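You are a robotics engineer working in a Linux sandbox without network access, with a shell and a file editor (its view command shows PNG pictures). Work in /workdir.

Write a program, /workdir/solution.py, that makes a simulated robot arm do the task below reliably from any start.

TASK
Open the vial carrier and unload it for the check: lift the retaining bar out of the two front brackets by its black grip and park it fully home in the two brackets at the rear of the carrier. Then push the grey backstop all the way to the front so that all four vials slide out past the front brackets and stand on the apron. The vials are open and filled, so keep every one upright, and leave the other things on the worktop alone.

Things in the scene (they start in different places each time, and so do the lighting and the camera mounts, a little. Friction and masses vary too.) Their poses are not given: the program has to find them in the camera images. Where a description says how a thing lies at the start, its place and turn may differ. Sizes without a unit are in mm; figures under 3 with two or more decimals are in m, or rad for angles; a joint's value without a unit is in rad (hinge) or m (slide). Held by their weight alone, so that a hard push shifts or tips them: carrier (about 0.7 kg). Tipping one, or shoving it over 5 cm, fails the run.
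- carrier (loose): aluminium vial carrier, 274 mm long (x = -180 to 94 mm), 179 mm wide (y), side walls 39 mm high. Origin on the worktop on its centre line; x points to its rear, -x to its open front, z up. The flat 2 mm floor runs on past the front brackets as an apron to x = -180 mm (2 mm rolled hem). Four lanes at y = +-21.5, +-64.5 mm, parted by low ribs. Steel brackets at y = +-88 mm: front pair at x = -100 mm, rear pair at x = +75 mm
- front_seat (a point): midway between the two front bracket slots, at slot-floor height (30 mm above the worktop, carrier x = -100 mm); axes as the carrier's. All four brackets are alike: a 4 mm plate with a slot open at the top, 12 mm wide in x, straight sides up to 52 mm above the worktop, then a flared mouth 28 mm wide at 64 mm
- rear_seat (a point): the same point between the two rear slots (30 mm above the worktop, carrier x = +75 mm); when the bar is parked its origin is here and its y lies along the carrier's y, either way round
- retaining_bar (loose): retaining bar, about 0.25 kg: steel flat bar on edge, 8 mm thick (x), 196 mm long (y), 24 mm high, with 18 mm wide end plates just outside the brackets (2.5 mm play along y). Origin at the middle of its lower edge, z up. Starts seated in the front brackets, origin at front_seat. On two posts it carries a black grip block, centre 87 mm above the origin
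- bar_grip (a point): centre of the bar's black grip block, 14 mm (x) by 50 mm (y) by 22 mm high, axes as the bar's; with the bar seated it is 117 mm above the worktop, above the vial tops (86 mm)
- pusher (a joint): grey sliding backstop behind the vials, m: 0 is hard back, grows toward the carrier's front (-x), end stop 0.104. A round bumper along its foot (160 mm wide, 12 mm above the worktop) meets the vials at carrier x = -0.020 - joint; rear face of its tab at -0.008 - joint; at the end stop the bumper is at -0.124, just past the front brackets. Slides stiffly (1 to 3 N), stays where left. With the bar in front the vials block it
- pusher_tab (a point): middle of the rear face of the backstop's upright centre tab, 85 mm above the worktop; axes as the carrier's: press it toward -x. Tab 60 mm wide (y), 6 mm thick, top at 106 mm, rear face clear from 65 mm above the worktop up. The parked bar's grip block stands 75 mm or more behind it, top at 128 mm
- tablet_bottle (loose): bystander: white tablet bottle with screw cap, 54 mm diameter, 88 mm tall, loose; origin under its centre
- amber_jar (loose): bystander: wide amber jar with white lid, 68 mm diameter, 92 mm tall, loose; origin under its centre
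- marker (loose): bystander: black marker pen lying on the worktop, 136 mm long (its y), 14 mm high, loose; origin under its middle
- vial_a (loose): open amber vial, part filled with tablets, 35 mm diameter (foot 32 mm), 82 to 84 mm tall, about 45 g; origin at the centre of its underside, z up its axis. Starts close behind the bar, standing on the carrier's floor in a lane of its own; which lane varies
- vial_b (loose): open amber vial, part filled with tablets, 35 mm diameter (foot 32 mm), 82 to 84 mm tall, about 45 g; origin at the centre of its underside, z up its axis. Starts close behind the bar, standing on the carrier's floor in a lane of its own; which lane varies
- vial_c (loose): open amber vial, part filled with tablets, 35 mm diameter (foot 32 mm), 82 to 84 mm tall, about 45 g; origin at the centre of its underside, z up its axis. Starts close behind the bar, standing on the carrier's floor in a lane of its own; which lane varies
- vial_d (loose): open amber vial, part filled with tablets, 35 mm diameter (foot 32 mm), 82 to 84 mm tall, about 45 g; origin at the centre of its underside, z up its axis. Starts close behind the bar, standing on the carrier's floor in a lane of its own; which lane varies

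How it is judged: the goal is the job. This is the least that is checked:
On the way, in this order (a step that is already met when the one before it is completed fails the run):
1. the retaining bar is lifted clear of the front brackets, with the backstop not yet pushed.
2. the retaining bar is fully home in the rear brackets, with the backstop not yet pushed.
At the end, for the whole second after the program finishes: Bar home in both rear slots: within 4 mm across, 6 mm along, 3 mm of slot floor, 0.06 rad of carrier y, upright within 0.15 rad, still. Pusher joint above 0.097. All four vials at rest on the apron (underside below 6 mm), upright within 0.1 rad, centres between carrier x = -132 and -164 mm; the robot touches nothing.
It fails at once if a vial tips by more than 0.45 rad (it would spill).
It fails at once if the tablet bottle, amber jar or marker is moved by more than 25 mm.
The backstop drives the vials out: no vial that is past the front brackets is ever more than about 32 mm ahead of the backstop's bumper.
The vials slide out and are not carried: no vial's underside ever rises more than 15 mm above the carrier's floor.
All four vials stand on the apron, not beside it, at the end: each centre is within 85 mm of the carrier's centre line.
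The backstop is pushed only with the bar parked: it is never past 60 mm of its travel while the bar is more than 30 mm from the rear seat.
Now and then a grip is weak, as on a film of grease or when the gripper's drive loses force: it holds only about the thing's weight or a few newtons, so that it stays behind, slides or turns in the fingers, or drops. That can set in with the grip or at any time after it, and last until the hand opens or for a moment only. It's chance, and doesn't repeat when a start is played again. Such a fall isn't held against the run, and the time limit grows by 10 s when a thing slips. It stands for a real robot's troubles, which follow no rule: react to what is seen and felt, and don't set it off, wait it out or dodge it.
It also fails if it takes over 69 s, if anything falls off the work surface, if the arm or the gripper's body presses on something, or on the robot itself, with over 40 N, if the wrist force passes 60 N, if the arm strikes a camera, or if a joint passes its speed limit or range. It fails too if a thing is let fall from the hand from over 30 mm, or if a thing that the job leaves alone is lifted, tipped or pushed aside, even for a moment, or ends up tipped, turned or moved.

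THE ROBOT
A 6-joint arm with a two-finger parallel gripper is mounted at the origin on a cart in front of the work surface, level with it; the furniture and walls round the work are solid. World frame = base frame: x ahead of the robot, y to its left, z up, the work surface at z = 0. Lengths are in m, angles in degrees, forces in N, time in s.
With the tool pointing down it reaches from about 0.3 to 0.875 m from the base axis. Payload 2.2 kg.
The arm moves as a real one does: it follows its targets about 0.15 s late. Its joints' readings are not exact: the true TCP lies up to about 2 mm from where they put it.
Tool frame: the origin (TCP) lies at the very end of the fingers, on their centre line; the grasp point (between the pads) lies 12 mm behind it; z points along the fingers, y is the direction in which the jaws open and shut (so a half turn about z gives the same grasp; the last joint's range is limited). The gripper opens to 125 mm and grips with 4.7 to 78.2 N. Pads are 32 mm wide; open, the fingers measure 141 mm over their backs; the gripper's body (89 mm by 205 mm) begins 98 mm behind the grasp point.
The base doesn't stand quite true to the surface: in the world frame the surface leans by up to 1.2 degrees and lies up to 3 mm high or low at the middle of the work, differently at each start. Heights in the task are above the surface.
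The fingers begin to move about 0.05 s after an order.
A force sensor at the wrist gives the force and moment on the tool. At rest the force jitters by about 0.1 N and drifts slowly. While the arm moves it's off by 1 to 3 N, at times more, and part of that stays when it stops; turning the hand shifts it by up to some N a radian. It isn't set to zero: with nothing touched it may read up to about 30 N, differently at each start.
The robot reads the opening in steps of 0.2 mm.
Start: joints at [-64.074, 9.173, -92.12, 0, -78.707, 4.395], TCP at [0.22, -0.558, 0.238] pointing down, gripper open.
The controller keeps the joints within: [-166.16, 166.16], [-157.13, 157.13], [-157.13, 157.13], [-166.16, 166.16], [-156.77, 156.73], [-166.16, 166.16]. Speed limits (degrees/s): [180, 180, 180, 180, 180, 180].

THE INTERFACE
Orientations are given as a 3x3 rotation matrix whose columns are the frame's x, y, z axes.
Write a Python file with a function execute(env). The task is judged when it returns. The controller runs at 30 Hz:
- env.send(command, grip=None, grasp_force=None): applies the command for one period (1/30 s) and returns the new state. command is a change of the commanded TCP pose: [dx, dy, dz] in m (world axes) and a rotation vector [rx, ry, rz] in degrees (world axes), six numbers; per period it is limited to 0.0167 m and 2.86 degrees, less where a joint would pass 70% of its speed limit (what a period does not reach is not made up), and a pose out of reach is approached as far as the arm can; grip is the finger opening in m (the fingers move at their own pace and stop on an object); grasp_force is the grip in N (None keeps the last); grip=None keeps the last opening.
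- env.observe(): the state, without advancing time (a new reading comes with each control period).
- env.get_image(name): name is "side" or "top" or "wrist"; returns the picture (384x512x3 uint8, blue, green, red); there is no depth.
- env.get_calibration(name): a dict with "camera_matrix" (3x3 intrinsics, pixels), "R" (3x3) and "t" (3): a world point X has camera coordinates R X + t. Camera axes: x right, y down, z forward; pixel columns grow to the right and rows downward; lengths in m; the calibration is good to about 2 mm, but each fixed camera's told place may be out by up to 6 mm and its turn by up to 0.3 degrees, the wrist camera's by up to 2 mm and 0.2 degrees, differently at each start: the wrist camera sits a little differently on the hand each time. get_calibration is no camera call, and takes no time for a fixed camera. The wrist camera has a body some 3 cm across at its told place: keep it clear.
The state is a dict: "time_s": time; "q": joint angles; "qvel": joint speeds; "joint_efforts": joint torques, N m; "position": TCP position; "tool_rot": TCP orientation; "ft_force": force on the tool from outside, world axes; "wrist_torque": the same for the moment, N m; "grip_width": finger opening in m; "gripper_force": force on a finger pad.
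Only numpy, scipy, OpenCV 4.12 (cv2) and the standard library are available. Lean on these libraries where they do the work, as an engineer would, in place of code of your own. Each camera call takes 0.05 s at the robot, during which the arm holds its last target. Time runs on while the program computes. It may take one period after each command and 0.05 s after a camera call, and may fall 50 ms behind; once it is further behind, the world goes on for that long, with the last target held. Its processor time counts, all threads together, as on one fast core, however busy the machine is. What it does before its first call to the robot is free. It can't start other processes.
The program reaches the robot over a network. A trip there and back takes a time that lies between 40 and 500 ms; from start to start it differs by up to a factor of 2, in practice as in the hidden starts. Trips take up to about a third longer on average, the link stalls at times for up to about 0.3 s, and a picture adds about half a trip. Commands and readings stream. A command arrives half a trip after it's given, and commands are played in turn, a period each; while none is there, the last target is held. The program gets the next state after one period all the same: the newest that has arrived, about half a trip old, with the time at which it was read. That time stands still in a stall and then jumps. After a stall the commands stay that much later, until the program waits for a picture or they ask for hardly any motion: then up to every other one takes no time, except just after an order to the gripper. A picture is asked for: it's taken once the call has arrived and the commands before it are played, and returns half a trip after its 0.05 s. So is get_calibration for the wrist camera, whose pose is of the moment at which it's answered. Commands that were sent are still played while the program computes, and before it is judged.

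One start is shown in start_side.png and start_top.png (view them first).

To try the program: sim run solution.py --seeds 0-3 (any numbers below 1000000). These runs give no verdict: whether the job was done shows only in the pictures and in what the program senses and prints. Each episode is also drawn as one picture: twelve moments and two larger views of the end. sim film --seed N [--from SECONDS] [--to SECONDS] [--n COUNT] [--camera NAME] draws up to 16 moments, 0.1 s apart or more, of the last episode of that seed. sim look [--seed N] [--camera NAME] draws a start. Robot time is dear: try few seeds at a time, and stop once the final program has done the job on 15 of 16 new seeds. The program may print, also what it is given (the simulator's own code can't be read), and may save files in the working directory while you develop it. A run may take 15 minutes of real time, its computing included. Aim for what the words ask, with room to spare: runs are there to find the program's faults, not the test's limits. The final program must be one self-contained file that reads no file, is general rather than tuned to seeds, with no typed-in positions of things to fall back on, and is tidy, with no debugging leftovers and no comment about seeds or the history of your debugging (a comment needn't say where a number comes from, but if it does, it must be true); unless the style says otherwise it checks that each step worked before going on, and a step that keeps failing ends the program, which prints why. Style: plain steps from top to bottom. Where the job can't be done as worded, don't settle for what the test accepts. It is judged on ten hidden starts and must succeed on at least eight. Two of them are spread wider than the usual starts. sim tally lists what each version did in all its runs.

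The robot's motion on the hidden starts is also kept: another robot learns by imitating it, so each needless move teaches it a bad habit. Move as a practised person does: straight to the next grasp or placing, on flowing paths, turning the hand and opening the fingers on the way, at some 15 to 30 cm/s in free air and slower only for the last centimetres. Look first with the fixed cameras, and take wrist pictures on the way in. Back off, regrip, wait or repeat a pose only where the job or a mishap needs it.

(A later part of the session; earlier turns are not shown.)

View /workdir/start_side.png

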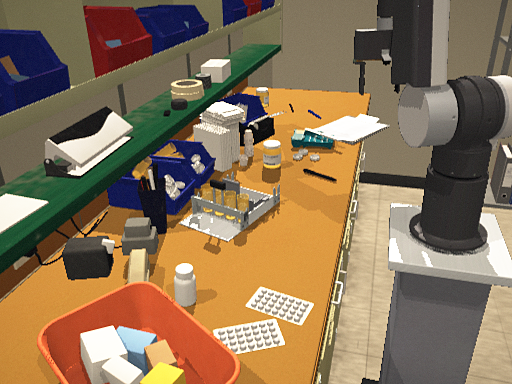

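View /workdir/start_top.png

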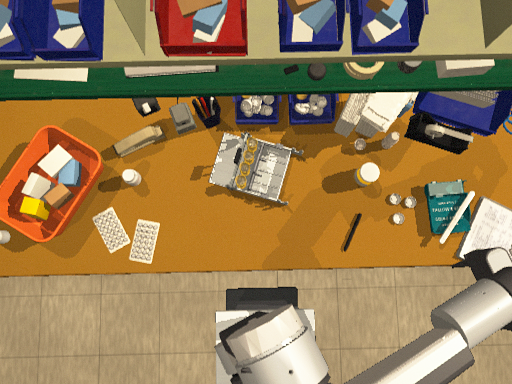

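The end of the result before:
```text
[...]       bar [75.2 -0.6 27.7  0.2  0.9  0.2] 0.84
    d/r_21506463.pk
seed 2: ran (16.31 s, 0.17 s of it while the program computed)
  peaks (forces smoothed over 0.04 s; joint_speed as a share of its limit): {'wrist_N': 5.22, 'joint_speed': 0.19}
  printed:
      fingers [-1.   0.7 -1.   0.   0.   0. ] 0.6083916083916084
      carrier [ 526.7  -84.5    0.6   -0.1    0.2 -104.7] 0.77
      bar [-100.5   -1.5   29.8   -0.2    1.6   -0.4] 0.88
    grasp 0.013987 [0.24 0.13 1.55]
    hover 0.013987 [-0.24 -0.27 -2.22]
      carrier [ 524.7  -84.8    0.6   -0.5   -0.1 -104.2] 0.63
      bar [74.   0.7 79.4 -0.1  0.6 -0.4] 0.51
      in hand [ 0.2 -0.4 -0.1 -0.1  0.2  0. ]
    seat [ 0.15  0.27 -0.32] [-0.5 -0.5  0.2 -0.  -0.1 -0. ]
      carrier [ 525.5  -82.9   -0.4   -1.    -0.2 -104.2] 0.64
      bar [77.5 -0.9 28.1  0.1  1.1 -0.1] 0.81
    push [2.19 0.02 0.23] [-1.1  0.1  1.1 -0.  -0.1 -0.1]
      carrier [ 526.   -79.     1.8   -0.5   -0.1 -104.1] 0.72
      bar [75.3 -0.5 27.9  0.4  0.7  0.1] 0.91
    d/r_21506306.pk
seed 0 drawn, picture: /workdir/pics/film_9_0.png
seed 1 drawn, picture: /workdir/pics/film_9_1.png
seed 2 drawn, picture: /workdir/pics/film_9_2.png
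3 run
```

View /workdir/pics/film_9_0.png

```bash
cd /workdir; cat > t3.py <<'E'
import pickle,glob,cv2,numpy as np
np.set_printoptions(precision=1,suppress=True,linewidth=200)
Ds=[pickle.load(open(f,'rb')) for f in sorted(glob.glob('d/r_*'))]
cv2.imwrite('m.png',np.vstack([np.hstack([i[1] for i in D['ims'][1:5]]) for D in Ds]))
D=Ds[0];c=np.zeros(3);L=D['log']
for i,(d,g,s) in enumerate(L):
    c=c+d[:3]
    if i>85 and i%2==0: print(i,round(s['time_s'],2),np.round(np.linalg.norm(d[:3])*30000),s['position']*1000,s['tool_rot'].T@(s['ft_force']-L[100][2]['ft_force']),g,round(s['grip_width']*1000,1),round(s['gripper_force'],1))
E
python3 t3.py
```

View /workdir/m.png

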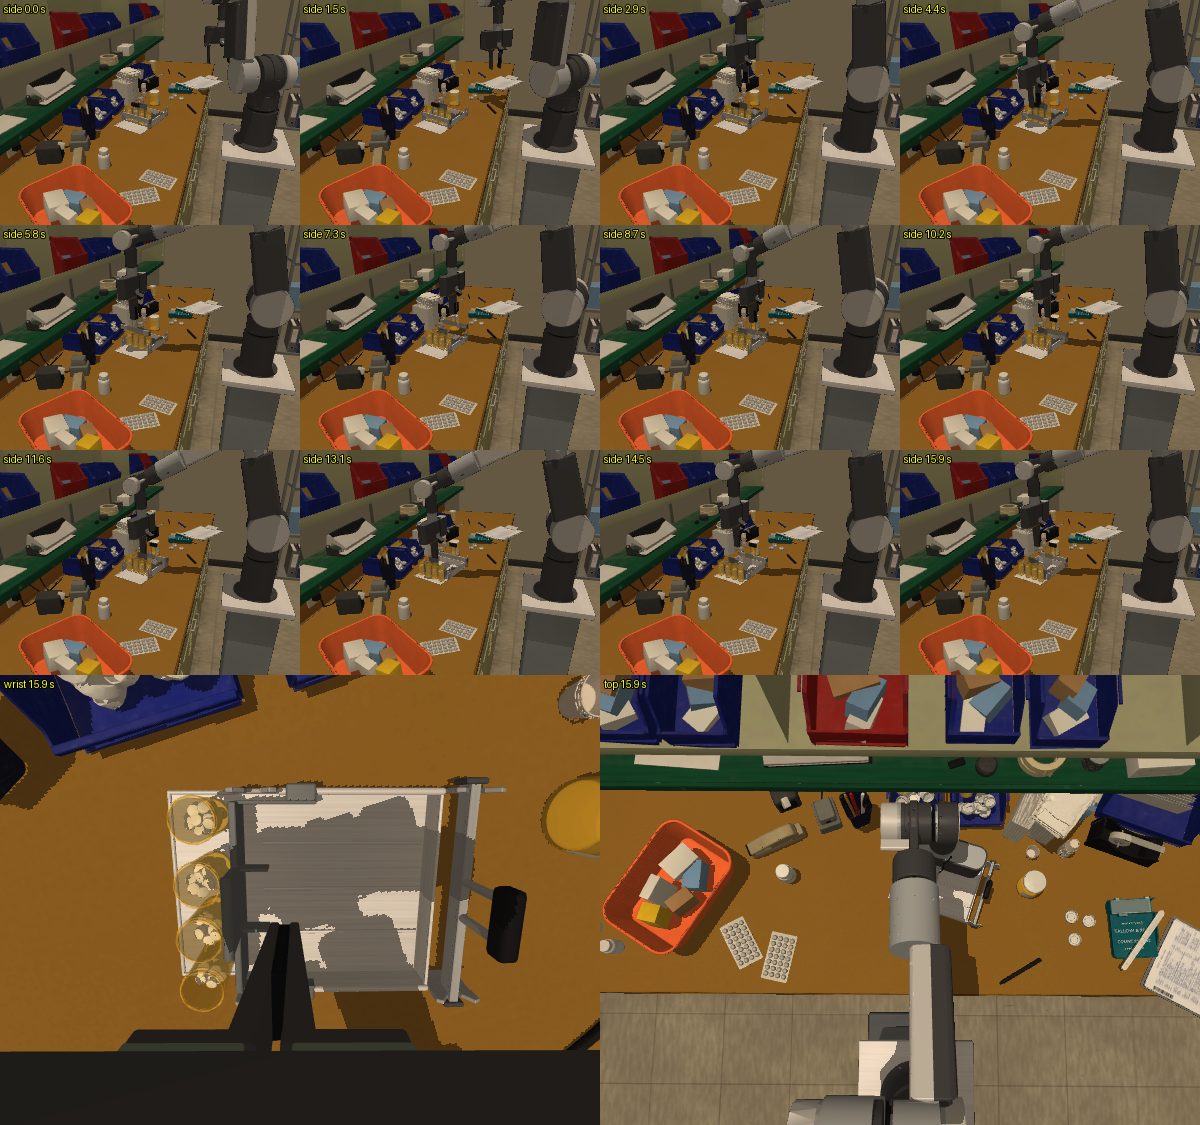

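```text
86 3.31 2.0 [613.6 -42.4 172.5] [ 0.9 -0.3  1.2] 0.05 50.0 0.0
88 3.38 0.0 [614.3 -39.1 168.1] [-0.5 -0.1  1.4] None 50.0 0.0
90 3.44 0.0 [615.2 -37.7 166.5] [-0.2 -0.4  0.4] None 50.0 0.0
92 3.51 0.0 [616.1 -37.4 166.4] [ 0.1 -0.4  0.3] None 50.0 0.0
94 3.72 2.0 [616.5 -37.2 166.3] [-0.3 -0.1  0.1] None 50.0 0.0
96 3.78 25.0 [616.5 -37.1 166.1] [-0.1  0.2  0.1] None 50.0 0.0
98 3.85 75.0 [616.5 -36.9 166. ] [-0.2  0.   0. ] None 50.0 0.0
100 3.92 132.0 [616.8 -36.8 165.7] [0. 0. 0.] None 50.0 0.0
102 3.98 159.0 [617.1 -36.2 164.1] [-0.4  0.2 -1.4] None 50.0 0.0
104 4.05 146.0 [617.  -35.  159.6] [ 0.5  0.4 -1.5] None 50.0 0.0
106 4.12 120.0 [616.1 -32.4 151.7] [ 1.   0.8 -1. ] None 50.0 0.0
108 4.18 101.0 [614.5 -29.5 141.7] [ 0.8  1.1 -0. ] None 50.0 0.0
110 4.25 81.0 [613.  -27.4 132. ] [ 0.   0.6 -0.1] None 50.0 0.0
112 4.32 51.0 [612.4 -26.2 123.8] [-0.1 -0.3  0.5] None 50.0 0.0
114 4.38 20.0 [612.5 -25.7 117.3] [-1.3 -0.4  0.5] None 50.0 0.0
116 4.45 3.0 [612.5 -25.6 112.3] [ 0.2 -0.7  1. ] None 50.0 0.0
118 4.52 0.0 [612.5 -25.6 108.9] [-0.1 -0.1  0.9] 0.0 50.0 0.0
120 4.58 0.0 [612.7 -25.5 107.3] [ 0.  -0.1  0.5] 0.0 50.0 0.0
122 4.65 0.0 [613.2 -25.5 107. ] [ 0.1 -0.2  0.1] 0.0 42.4 0.0
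124 4.72 0.0 [613.6 -25.5 107.1] [-0.1 -0.  -0.2] 0.0 26.6 0.0
126 4.78 0.0 [613.6 -25.6 107. ] [-0.1  1.8  0.3] 0.0 14.0 20.0
128 4.85 0.0 [613.6 -25.5 107. ] [ 0.1  0.5 -0.8] 0.0 14.0 20.0
130 4.92 1.0 [613.6 -25.5 107. ] [-0.  -0.1 -1. ] None 14.0 20.0
132 4.98 14.0 [613.6 -25.5 107. ] [-0.2 -0.  -1.6] None 14.0 20.0
134 5.05 42.0 [613.6 -25.5 107. ] [-0.5  0.1 -2.3] None 14.0 20.0
136 5.12 74.0 [613.6 -25.5 107. ] [-0.3  0.1 -2.2] None 14.0 20.0
138 5.18 95.0 [613.6 -25.5 107. ] [ 0.9 -0.1 -0.6] None 14.0 20.0
140 5.25 104.0 [611.4 -25.4 107.4] [0.6 1.2 2.9] None 14.0 20.0
142 5.32 121.0 [610.  -25.4 110.8] [0.6 0.1 5. ] None 14.0 20.0
144 5.38 147.0 [610.5 -25.3 117.8] [-0.9 -0.2  3. ] None 14.0 20.0
146 5.45 169.0 [612.  -25.2 126. ] [-0.1 -0.   2.3] None 14.0 20.0
148 5.52 179.0 [612.6 -25.2 134.9] [-0.4  1.2  1.6] None 14.0 20.0
150 5.58 179.0 [612.8 -24.9 144.7] [-0.7  0.   2.3] None 14.0 20.0
152 5.65 166.0 [613.2 -24.6 155.7] [-0.9  0.1  2. ] None 14.0 20.0
154 5.72 150.0 [613.9 -24.4 167.6] [0.8 1.1 1.5] None 14.0 20.0
156 5.78 188.0 [614.4 -24.3 179.5] [0.9 1.  1.2] None 14.0 20.0
158 5.85 250.0 [614.4 -24.8 190.2] [ 0.2 -1.6  1.7] None 14.0 20.0
160 5.92 278.0 [613.2 -29.5 198.6] [ 0.6 -2.7  0.1] None 14.0 20.0
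162 5.98 280.0 [609.9 -40.2 203.6] [ 0.1 -2.6  0.7] None 14.0 20.0
164 6.05 280.0 [605.9 -55.1 206.5] [ 0.4 -1.3  1.1] None 14.0 20.0
166 6.12 280.0 [600.3 -72.2 207.4] [-0.5 -0.7  1.8] None 14.0 20.0
168 6.18 271.0 [594.2 -89.7 207.4] [-0.7  0.2  1. ] None 14.0 20.0
170 6.25 242.0 [ 588.2 -107.5  207.5] [-1.   0.9  1.9] None 14.0 20.0
172 6.32 204.0 [ 582.2 -125.2  207.6] [-1.1  1.8  1.1] None 14.0 20.0
174 6.38 180.0 [ 576.2 -142.2  207.1] [-0.4  1.3  1.7] None 14.0 20.0
176 6.45 169.0 [ 571.5 -157.6  204.9] [-0.2  0.7  1.8] None 14.0 20.0
178 6.52 158.0 [ 567.6 -170.3  200.8] [-1.4  2.9  2.4] None 14.0 20.0
180 6.58 128.0 [ 564.9 -179.9  194.4] [-0.5  2.5  1.2] None 14.0 20.0
182 6.65 75.0 [ 562.7 -186.1  185. ] [1.4 1.2 2. ] None 14.0 20.0
184 6.72 25.0 [ 560.2 -189.3  174.2] [1.  1.4 2. ] None 14.0 20.0
186 6.78 2.0 [ 558.5 -190.4  165. ] [-0.5  1.   4.2] None 14.0 20.0
188 6.85 0.0 [ 558.  -190.6  159.3] [ 0.5 -0.   3.3] None 14.0 20.0
190 6.92 0.0 [ 558.5 -190.8  157.2] [-0.7  0.1  2.8] None 14.0 20.0
192 6.98 0.0 [ 559.5 -191.1  157.1] [ 0.  -0.2  2.2] None 14.0 20.0
194 7.05 0.0 [ 560.1 -191.3  157.3] [0.2 0.1 2. ] None 14.0 20.0
196 7.26 4.0 [ 559.7 -191.7  156.8] [-0.2 -0.2  2.5] None 14.0 20.0
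198 7.33 21.0 [ 559.6 -191.8  156.7] [ 0.1 -0.3  2.4] None 14.0 20.0
200 7.39 47.0 [ 559.5 -191.9  156.6] [-0.2 -0.1  1.9] None 14.0 20.0
202 7.46 69.0 [ 559.7 -192.   156.1] [-0.3 -0.3  1.9] None 14.0 20.0
204 7.53 79.0 [ 559.8 -192.   154.7] [ 0.  -0.5  1.8] None 14.0 20.0
206 7.59 79.0 [ 559.8 -192.1  151.6] [ 0.1 -0.3  1.9] None 14.0 20.0
208 7.66 72.0 [ 559.3 -192.4  147.2] [-0.3  0.2  2.1] None 14.0 20.0
210 7.72 60.0 [ 558.6 -192.7  142. ] [-0.8 -0.   2.8] None 14.0 20.0
212 7.79 48.0 [ 558.3 -192.3  136.7] [-0.2 -0.6  2.4] None 14.0 20.0
214 7.86 41.0 [ 558.2 -192.   131.9] [ 0.3 -0.4  2. ] None 14.0 20.0
216 7.92 40.0 [ 558.2 -191.8  128. ] [-0.6 -1.   1.9] None 14.0 20.0
218 7.99 40.0 [ 558.4 -191.6  124.8] [-0.7  0.6  2.7] None 14.0 20.0
220 8.06 40.0 [ 558.6 -191.6  122.1] [-0.  -0.4  2.7] None 14.0 20.0
222 8.12 38.0 [ 558.8 -191.6  119.5] [-0.4 -0.   2. ] None 14.0 20.0
224 8.19 31.0 [ 558.9 -191.6  116.9] [-0.3 -0.5  2. ] None 14.0 20.0
226 8.26 19.0 [ 558.8 -191.6  114.2] [0.5 0.1 2.3] None 14.0 20.0
228 8.32 7.0 [ 558.7 -191.5  111.6] [0.2 0.8 2.1] None 14.0 20.0
230 8.39 1.0 [ 558.5 -191.5  109.5] [-0.1  0.2  2.2] None 14.0 20.0
232 8.46 0.0 [ 558.4 -191.5  108.1] [-0.3 -0.1  2.5] None 14.0 20.0
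234 8.53 0.0 [ 558.5 -191.5  107.5] [-0.3 -0.2  2.7] None 14.0 20.0
236 8.59 0.0 [ 558.7 -191.5  107.5] [-0.  -0.1  2.5] 0.04 14.0 20.0
238 8.66 0.0 [ 558.8 -191.7  107.6] [-0.3  0.6  0.6] 0.04 16.0 0.0
240 8.72 0.0 [ 559.4 -191.9  108.1] [ 0.4 -0.1 -0.7] 0.04 29.0 0.0
242 8.79 0.0 [ 559.  -191.8  107.7] [ 0.2 -0.2  0.2] 0.04 37.2 0.0
244 8.86 0.0 [ 559.  -191.8  107.7] [-0.2  0.1  0.4] 0.04 39.4 0.0
246 8.93 0.0 [ 559.2 -191.8  107.9] [ 0.  -0.  -0.5] 0.04 39.8 0.0
248 8.99 0.0 [ 558.9 -191.8  107.7] [-0.3  0.2 -0.3] 0.04 40.0 0.0
250 9.06 10.0 [ 558.8 -191.8  107.5] [-0.3  0.1 -0.2] None 40.0 0.0
252 9.12 47.0 [ 558.7 -191.7  107.3] [-0.1 -0.  -0.3] None 40.0 0.0
254 9.19 105.0 [ 558.7 -191.8  107.3] [-0.2  0.3 -0.1] None 40.0 0.0
256 9.26 155.0 [ 558.6 -191.7  107.4] [0.8 0.  0.3] None 40.0 0.0
258 9.32 163.0 [ 556.3 -191.1  109. ] [-0.3 -0.2  1.8] None 40.0 0.0
260 9.39 137.0 [ 555.6 -190.9  115. ] [-1.5  0.7  1.2] None 40.0 0.0
262 9.46 137.0 [ 557.3 -191.1  125.5] [-0.1  1.  -0.3] 0.0 40.0 0.0
264 9.53 165.0 [ 559.9 -190.2  136.9] [-0.   0.5 -0.5] 0.0 40.0 0.0
266 9.59 175.0 [ 562.3 -186.6  145.8] [ 1.7  1.3 -2.3] 0.0 32.3 0.0
268 9.66 148.0 [ 564.5 -179.6  150.8] [ 1.2  1.7 -1.8] 0.0 16.5 0.0
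270 9.72 95.0 [ 566.7 -169.6  152.7] [-0.5  0.6  0.4] 0.0 4.3 0.0
272 9.79 40.0 [ 569.1 -158.7  153.1] [-0.8 -0.8 -0.1] 0.0 1.0 0.0
274 9.86 7.0 [ 571.5 -149.3  153.7] [-0.9 -0.5  0.1] 0.0 0.4 0.0
276 9.93 0.0 [ 573.8 -143.   154.6] [-0.2 -1.6  0.3] None 0.4 0.0
278 9.99 0.0 [ 574.9 -139.9  155.1] [-0.7 -1.3  0.1] None 0.4 0.0
280 10.06 0.0 [ 575.2 -138.9  155. ] [-0.1 -0.8 -0.1] None 0.4 0.0
282 10.27 2.0 [ 575.1 -138.8  154.7] [-0.2 -0.2  0.1] None 0.4 0.0
284 10.33 25.0 [ 575.1 -138.9  154.8] [0. 0. 0.] None 0.4 0.0
286 10.4 75.0 [ 575.1 -138.8  154.8] [-0.2 -0.1 -0.2] None 0.4 0.0
288 10.47 133.0 [ 575.1 -138.9  154.6] [ 0.1 -0.3 -0.4] None 0.4 0.0
290 10.53 170.0 [ 575.9 -139.   153.5] [-0.1  0.3 -1.3] None 0.4 0.0
292 10.6 180.0 [ 577.7 -139.1  149.6] [ 1.1  0.3 -2. ] None 0.4 0.0
294 10.67 171.0 [ 577.7 -138.5  141.2] [ 1.3  0.6 -2.7] None 0.4 0.0
296 10.73 137.0 [ 576.6 -137.5  129.6] [ 0.9  0.7 -0.7] None 0.4 0.0
298 10.8 87.0 [ 575.8 -136.5  117.2] [-0.9  2.1 -0.2] None 0.4 0.0
300 10.87 59.0 [ 575.4 -135.4  105.9] [-0.8  1.4  1. ] None 0.4 0.0
302 10.93 59.0 [ 575.3 -133.8   96.9] [0.5 1.1 1.6] None 0.4 0.0
304 11.0 60.0 [ 576.  -131.5   91.4] [0.1 0.4 1.7] None 0.4 0.0
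306 11.07 60.0 [ 577.7 -128.4   89.3] [0.3 0.  1. ] None 0.4 0.0
308 11.13 60.0 [ 579.6 -125.    88.9] [ 0.2  0.6 -0.3] None 0.4 0.0
310 11.2 60.0 [ 580.4 -121.1   88.3] [-0.9 -0.4  0.4] None 0.4 0.0
312 11.27 60.0 [ 581.1 -117.3   87.8] [-0.7  0.3 -0.2] None 0.4 0.0
314 11.33 60.0 [ 582.7 -113.6   87.9] [-0.7  0.5  0.2] None 0.4 0.0
316 11.4 60.0 [ 584.4 -109.9   88.1] [0.2 0.4 0.2] None 0.4 0.0
318 11.47 60.0 [ 585.8 -106.2   88.1] [-0.   0.4  0.9] None 0.4 0.0
320 11.53 60.0 [ 587.2 -102.5   88. ] [-0.1  0.5  0.2] None 0.4 0.0
322 11.6 60.0 [588.3 -99.1  88. ] [-0.6  1.8 -1. ] None 0.4 0.8
324 11.67 60.0 [589.6 -95.5  88. ] [-0.8  2.2 -1.6] None 0.4 0.8
326 11.73 60.0 [590.9 -91.6  87.8] [ 0.2  1.7 -1.4] None 0.4 0.7
328 11.8 60.0 [592.2 -87.9  87.8] [-0.9  1.6 -1.5] None 0.4 1.0
330 11.87 60.0 [593.4 -84.2  87.9] [-1.5  2.5 -1.5] None 0.4 0.9
332 11.93 60.0 [594.7 -80.1  87.8] [ 0.7  2.  -1.6] None 0.4 0.9
334 12.0 60.0 [596.  -76.1  87.7] [ 0.1  2.2 -1.1] None 0.4 0.9
336 12.07 60.0 [597.3 -72.3  87.7] [ 0.1  1.9 -1.4] None 0.4 0.9
338 12.13 60.0 [598.5 -68.4  87.6] [ 0.2  2.  -1.2] None 0.4 0.9
340 12.2 60.0 [599.8 -64.5  87.6] [ 0.5  2.3 -2.3] None 0.4 0.9
342 12.27 60.0 [600.9 -60.7  87.5] [-0.1  1.7 -1.5] None 0.4 0.9
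344 12.33 60.0 [602.1 -56.8  87.4] [ 0.4  1.3 -2.1] None 0.4 0.9
346 12.4 60.0 [603.3 -53.   87.3] [-0.4  1.7 -1. ] None 0.4 0.9
348 12.47 60.0 [604.4 -49.2  87.3] [-0.2  1.2 -2. ] None 0.4 0.9
350 12.53 58.0 [605.6 -45.3  87.2] [ 0.   0.6 -2.1] None 0.4 0.9
352 12.6 50.0 [606.7 -41.5  87.1] [ 0.6  1.  -2.1] None 0.4 0.9
354 12.67 39.0 [607.8 -37.7  87. ] [-0.   2.4 -1.4] None 0.4 0.9
356 12.73 29.0 [608.9 -34.1  86.9] [ 0.3  2.1 -1.8] None 0.4 0.9
358 12.8 25.0 [609.9 -30.8  86.8] [ 0.   1.3 -1.4] None 0.4 0.9
360 12.87 25.0 [610.7 -28.2  86.7] [ 0.2  1.6 -1.5] None 0.4 0.8
362 12.93 23.0 [611.3 -26.2  86.7] [ 0.4  1.6 -1.5] None 0.4 0.8
364 13.0 18.0 [611.8 -24.7  86.8] [ 0.7  3.3 -1.7] None 0.4 1.1
366 13.07 10.0 [612.  -23.4  86.8] [ 0.2  2.4 -2.3] None 0.4 1.3
368 13.13 3.0 [612.5 -21.8  86.8] [-0.4  2.3 -2.6] None 0.4 1.2
370 13.2 0.0 [613.  -20.6  86.8] [-0.3  2.1 -2.6] None 0.4 1.2
372 13.27 0.0 [613.3 -19.9  86.8] [-0.6  2.2 -2.4] None 0.4 1.3
374 13.33 1.0 [613.4 -19.6  86.8] [-0.4  2.5 -2.4] None 0.4 1.3
376 13.4 11.0 [613.4 -19.5  86.8] [-0.4  2.8 -2.6] None 0.4 1.4
378 13.47 33.0 [613.5 -19.4  86.8] [-0.4  2.5 -2.5] None 0.4 1.3
380 13.53 62.0 [613.5 -19.4  86.8] [-0.3  2.5 -2.4] None 0.4 1.3
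382 13.6 93.0 [613.5 -19.4  86.8] [-0.3  2.3 -2. ] None 0.4 1.2
384 13.67 130.0 [613.1 -19.6  87.2] [-0.1 -1.1  0.9] None 0.4 0.0
386 13.73 164.0 [612.1 -22.3  89.7] [-0.7 -0.6  0.6] None 0.4 0.0
388 13.8 179.0 [610.9 -26.3  94.6] [ 0.2  1.3 -0.3] None 0.4 0.0
390 13.87 180.0 [608.2 -30.  101.2] [-1.3  0.5  0.9] None 0.4 0.0
392 13.93 169.0 [607.  -33.7 110.7] [-1.3  1.1  0.9] None 0.4 0.0
394 14.0 131.0 [607.5 -37.  122.7] [-0.8 -0.4 -1.4] None 0.4 0.0
396 14.07 73.0 [607.9 -40.  134.9] [-0.  -1.2 -1.6] None 0.4 0.0
398 14.13 23.0 [607.8 -42.7 145.9] [-0.4  0.  -0.8] None 0.4 0.0
400 14.2 2.0 [607.6 -44.7 154.3] [-0.1 -0.  -1.4] None 0.4 0.0
402 14.27 0.0 [607.2 -46.  159.3] [ 0.1  0.9 -1.1] None 0.4 0.0
404 14.33 0.0 [606.4 -46.5 161. ] [-0.  0. -1.] None 0.4 0.0
406 14.4 0.0 [605.5 -46.7 161.1] [0.2 0.4 0.1] None 0.4 0.0
408 14.47 0.0 [605.  -46.7 160.9] [-0.1  0.1  0. ] None 0.4 0.0
```

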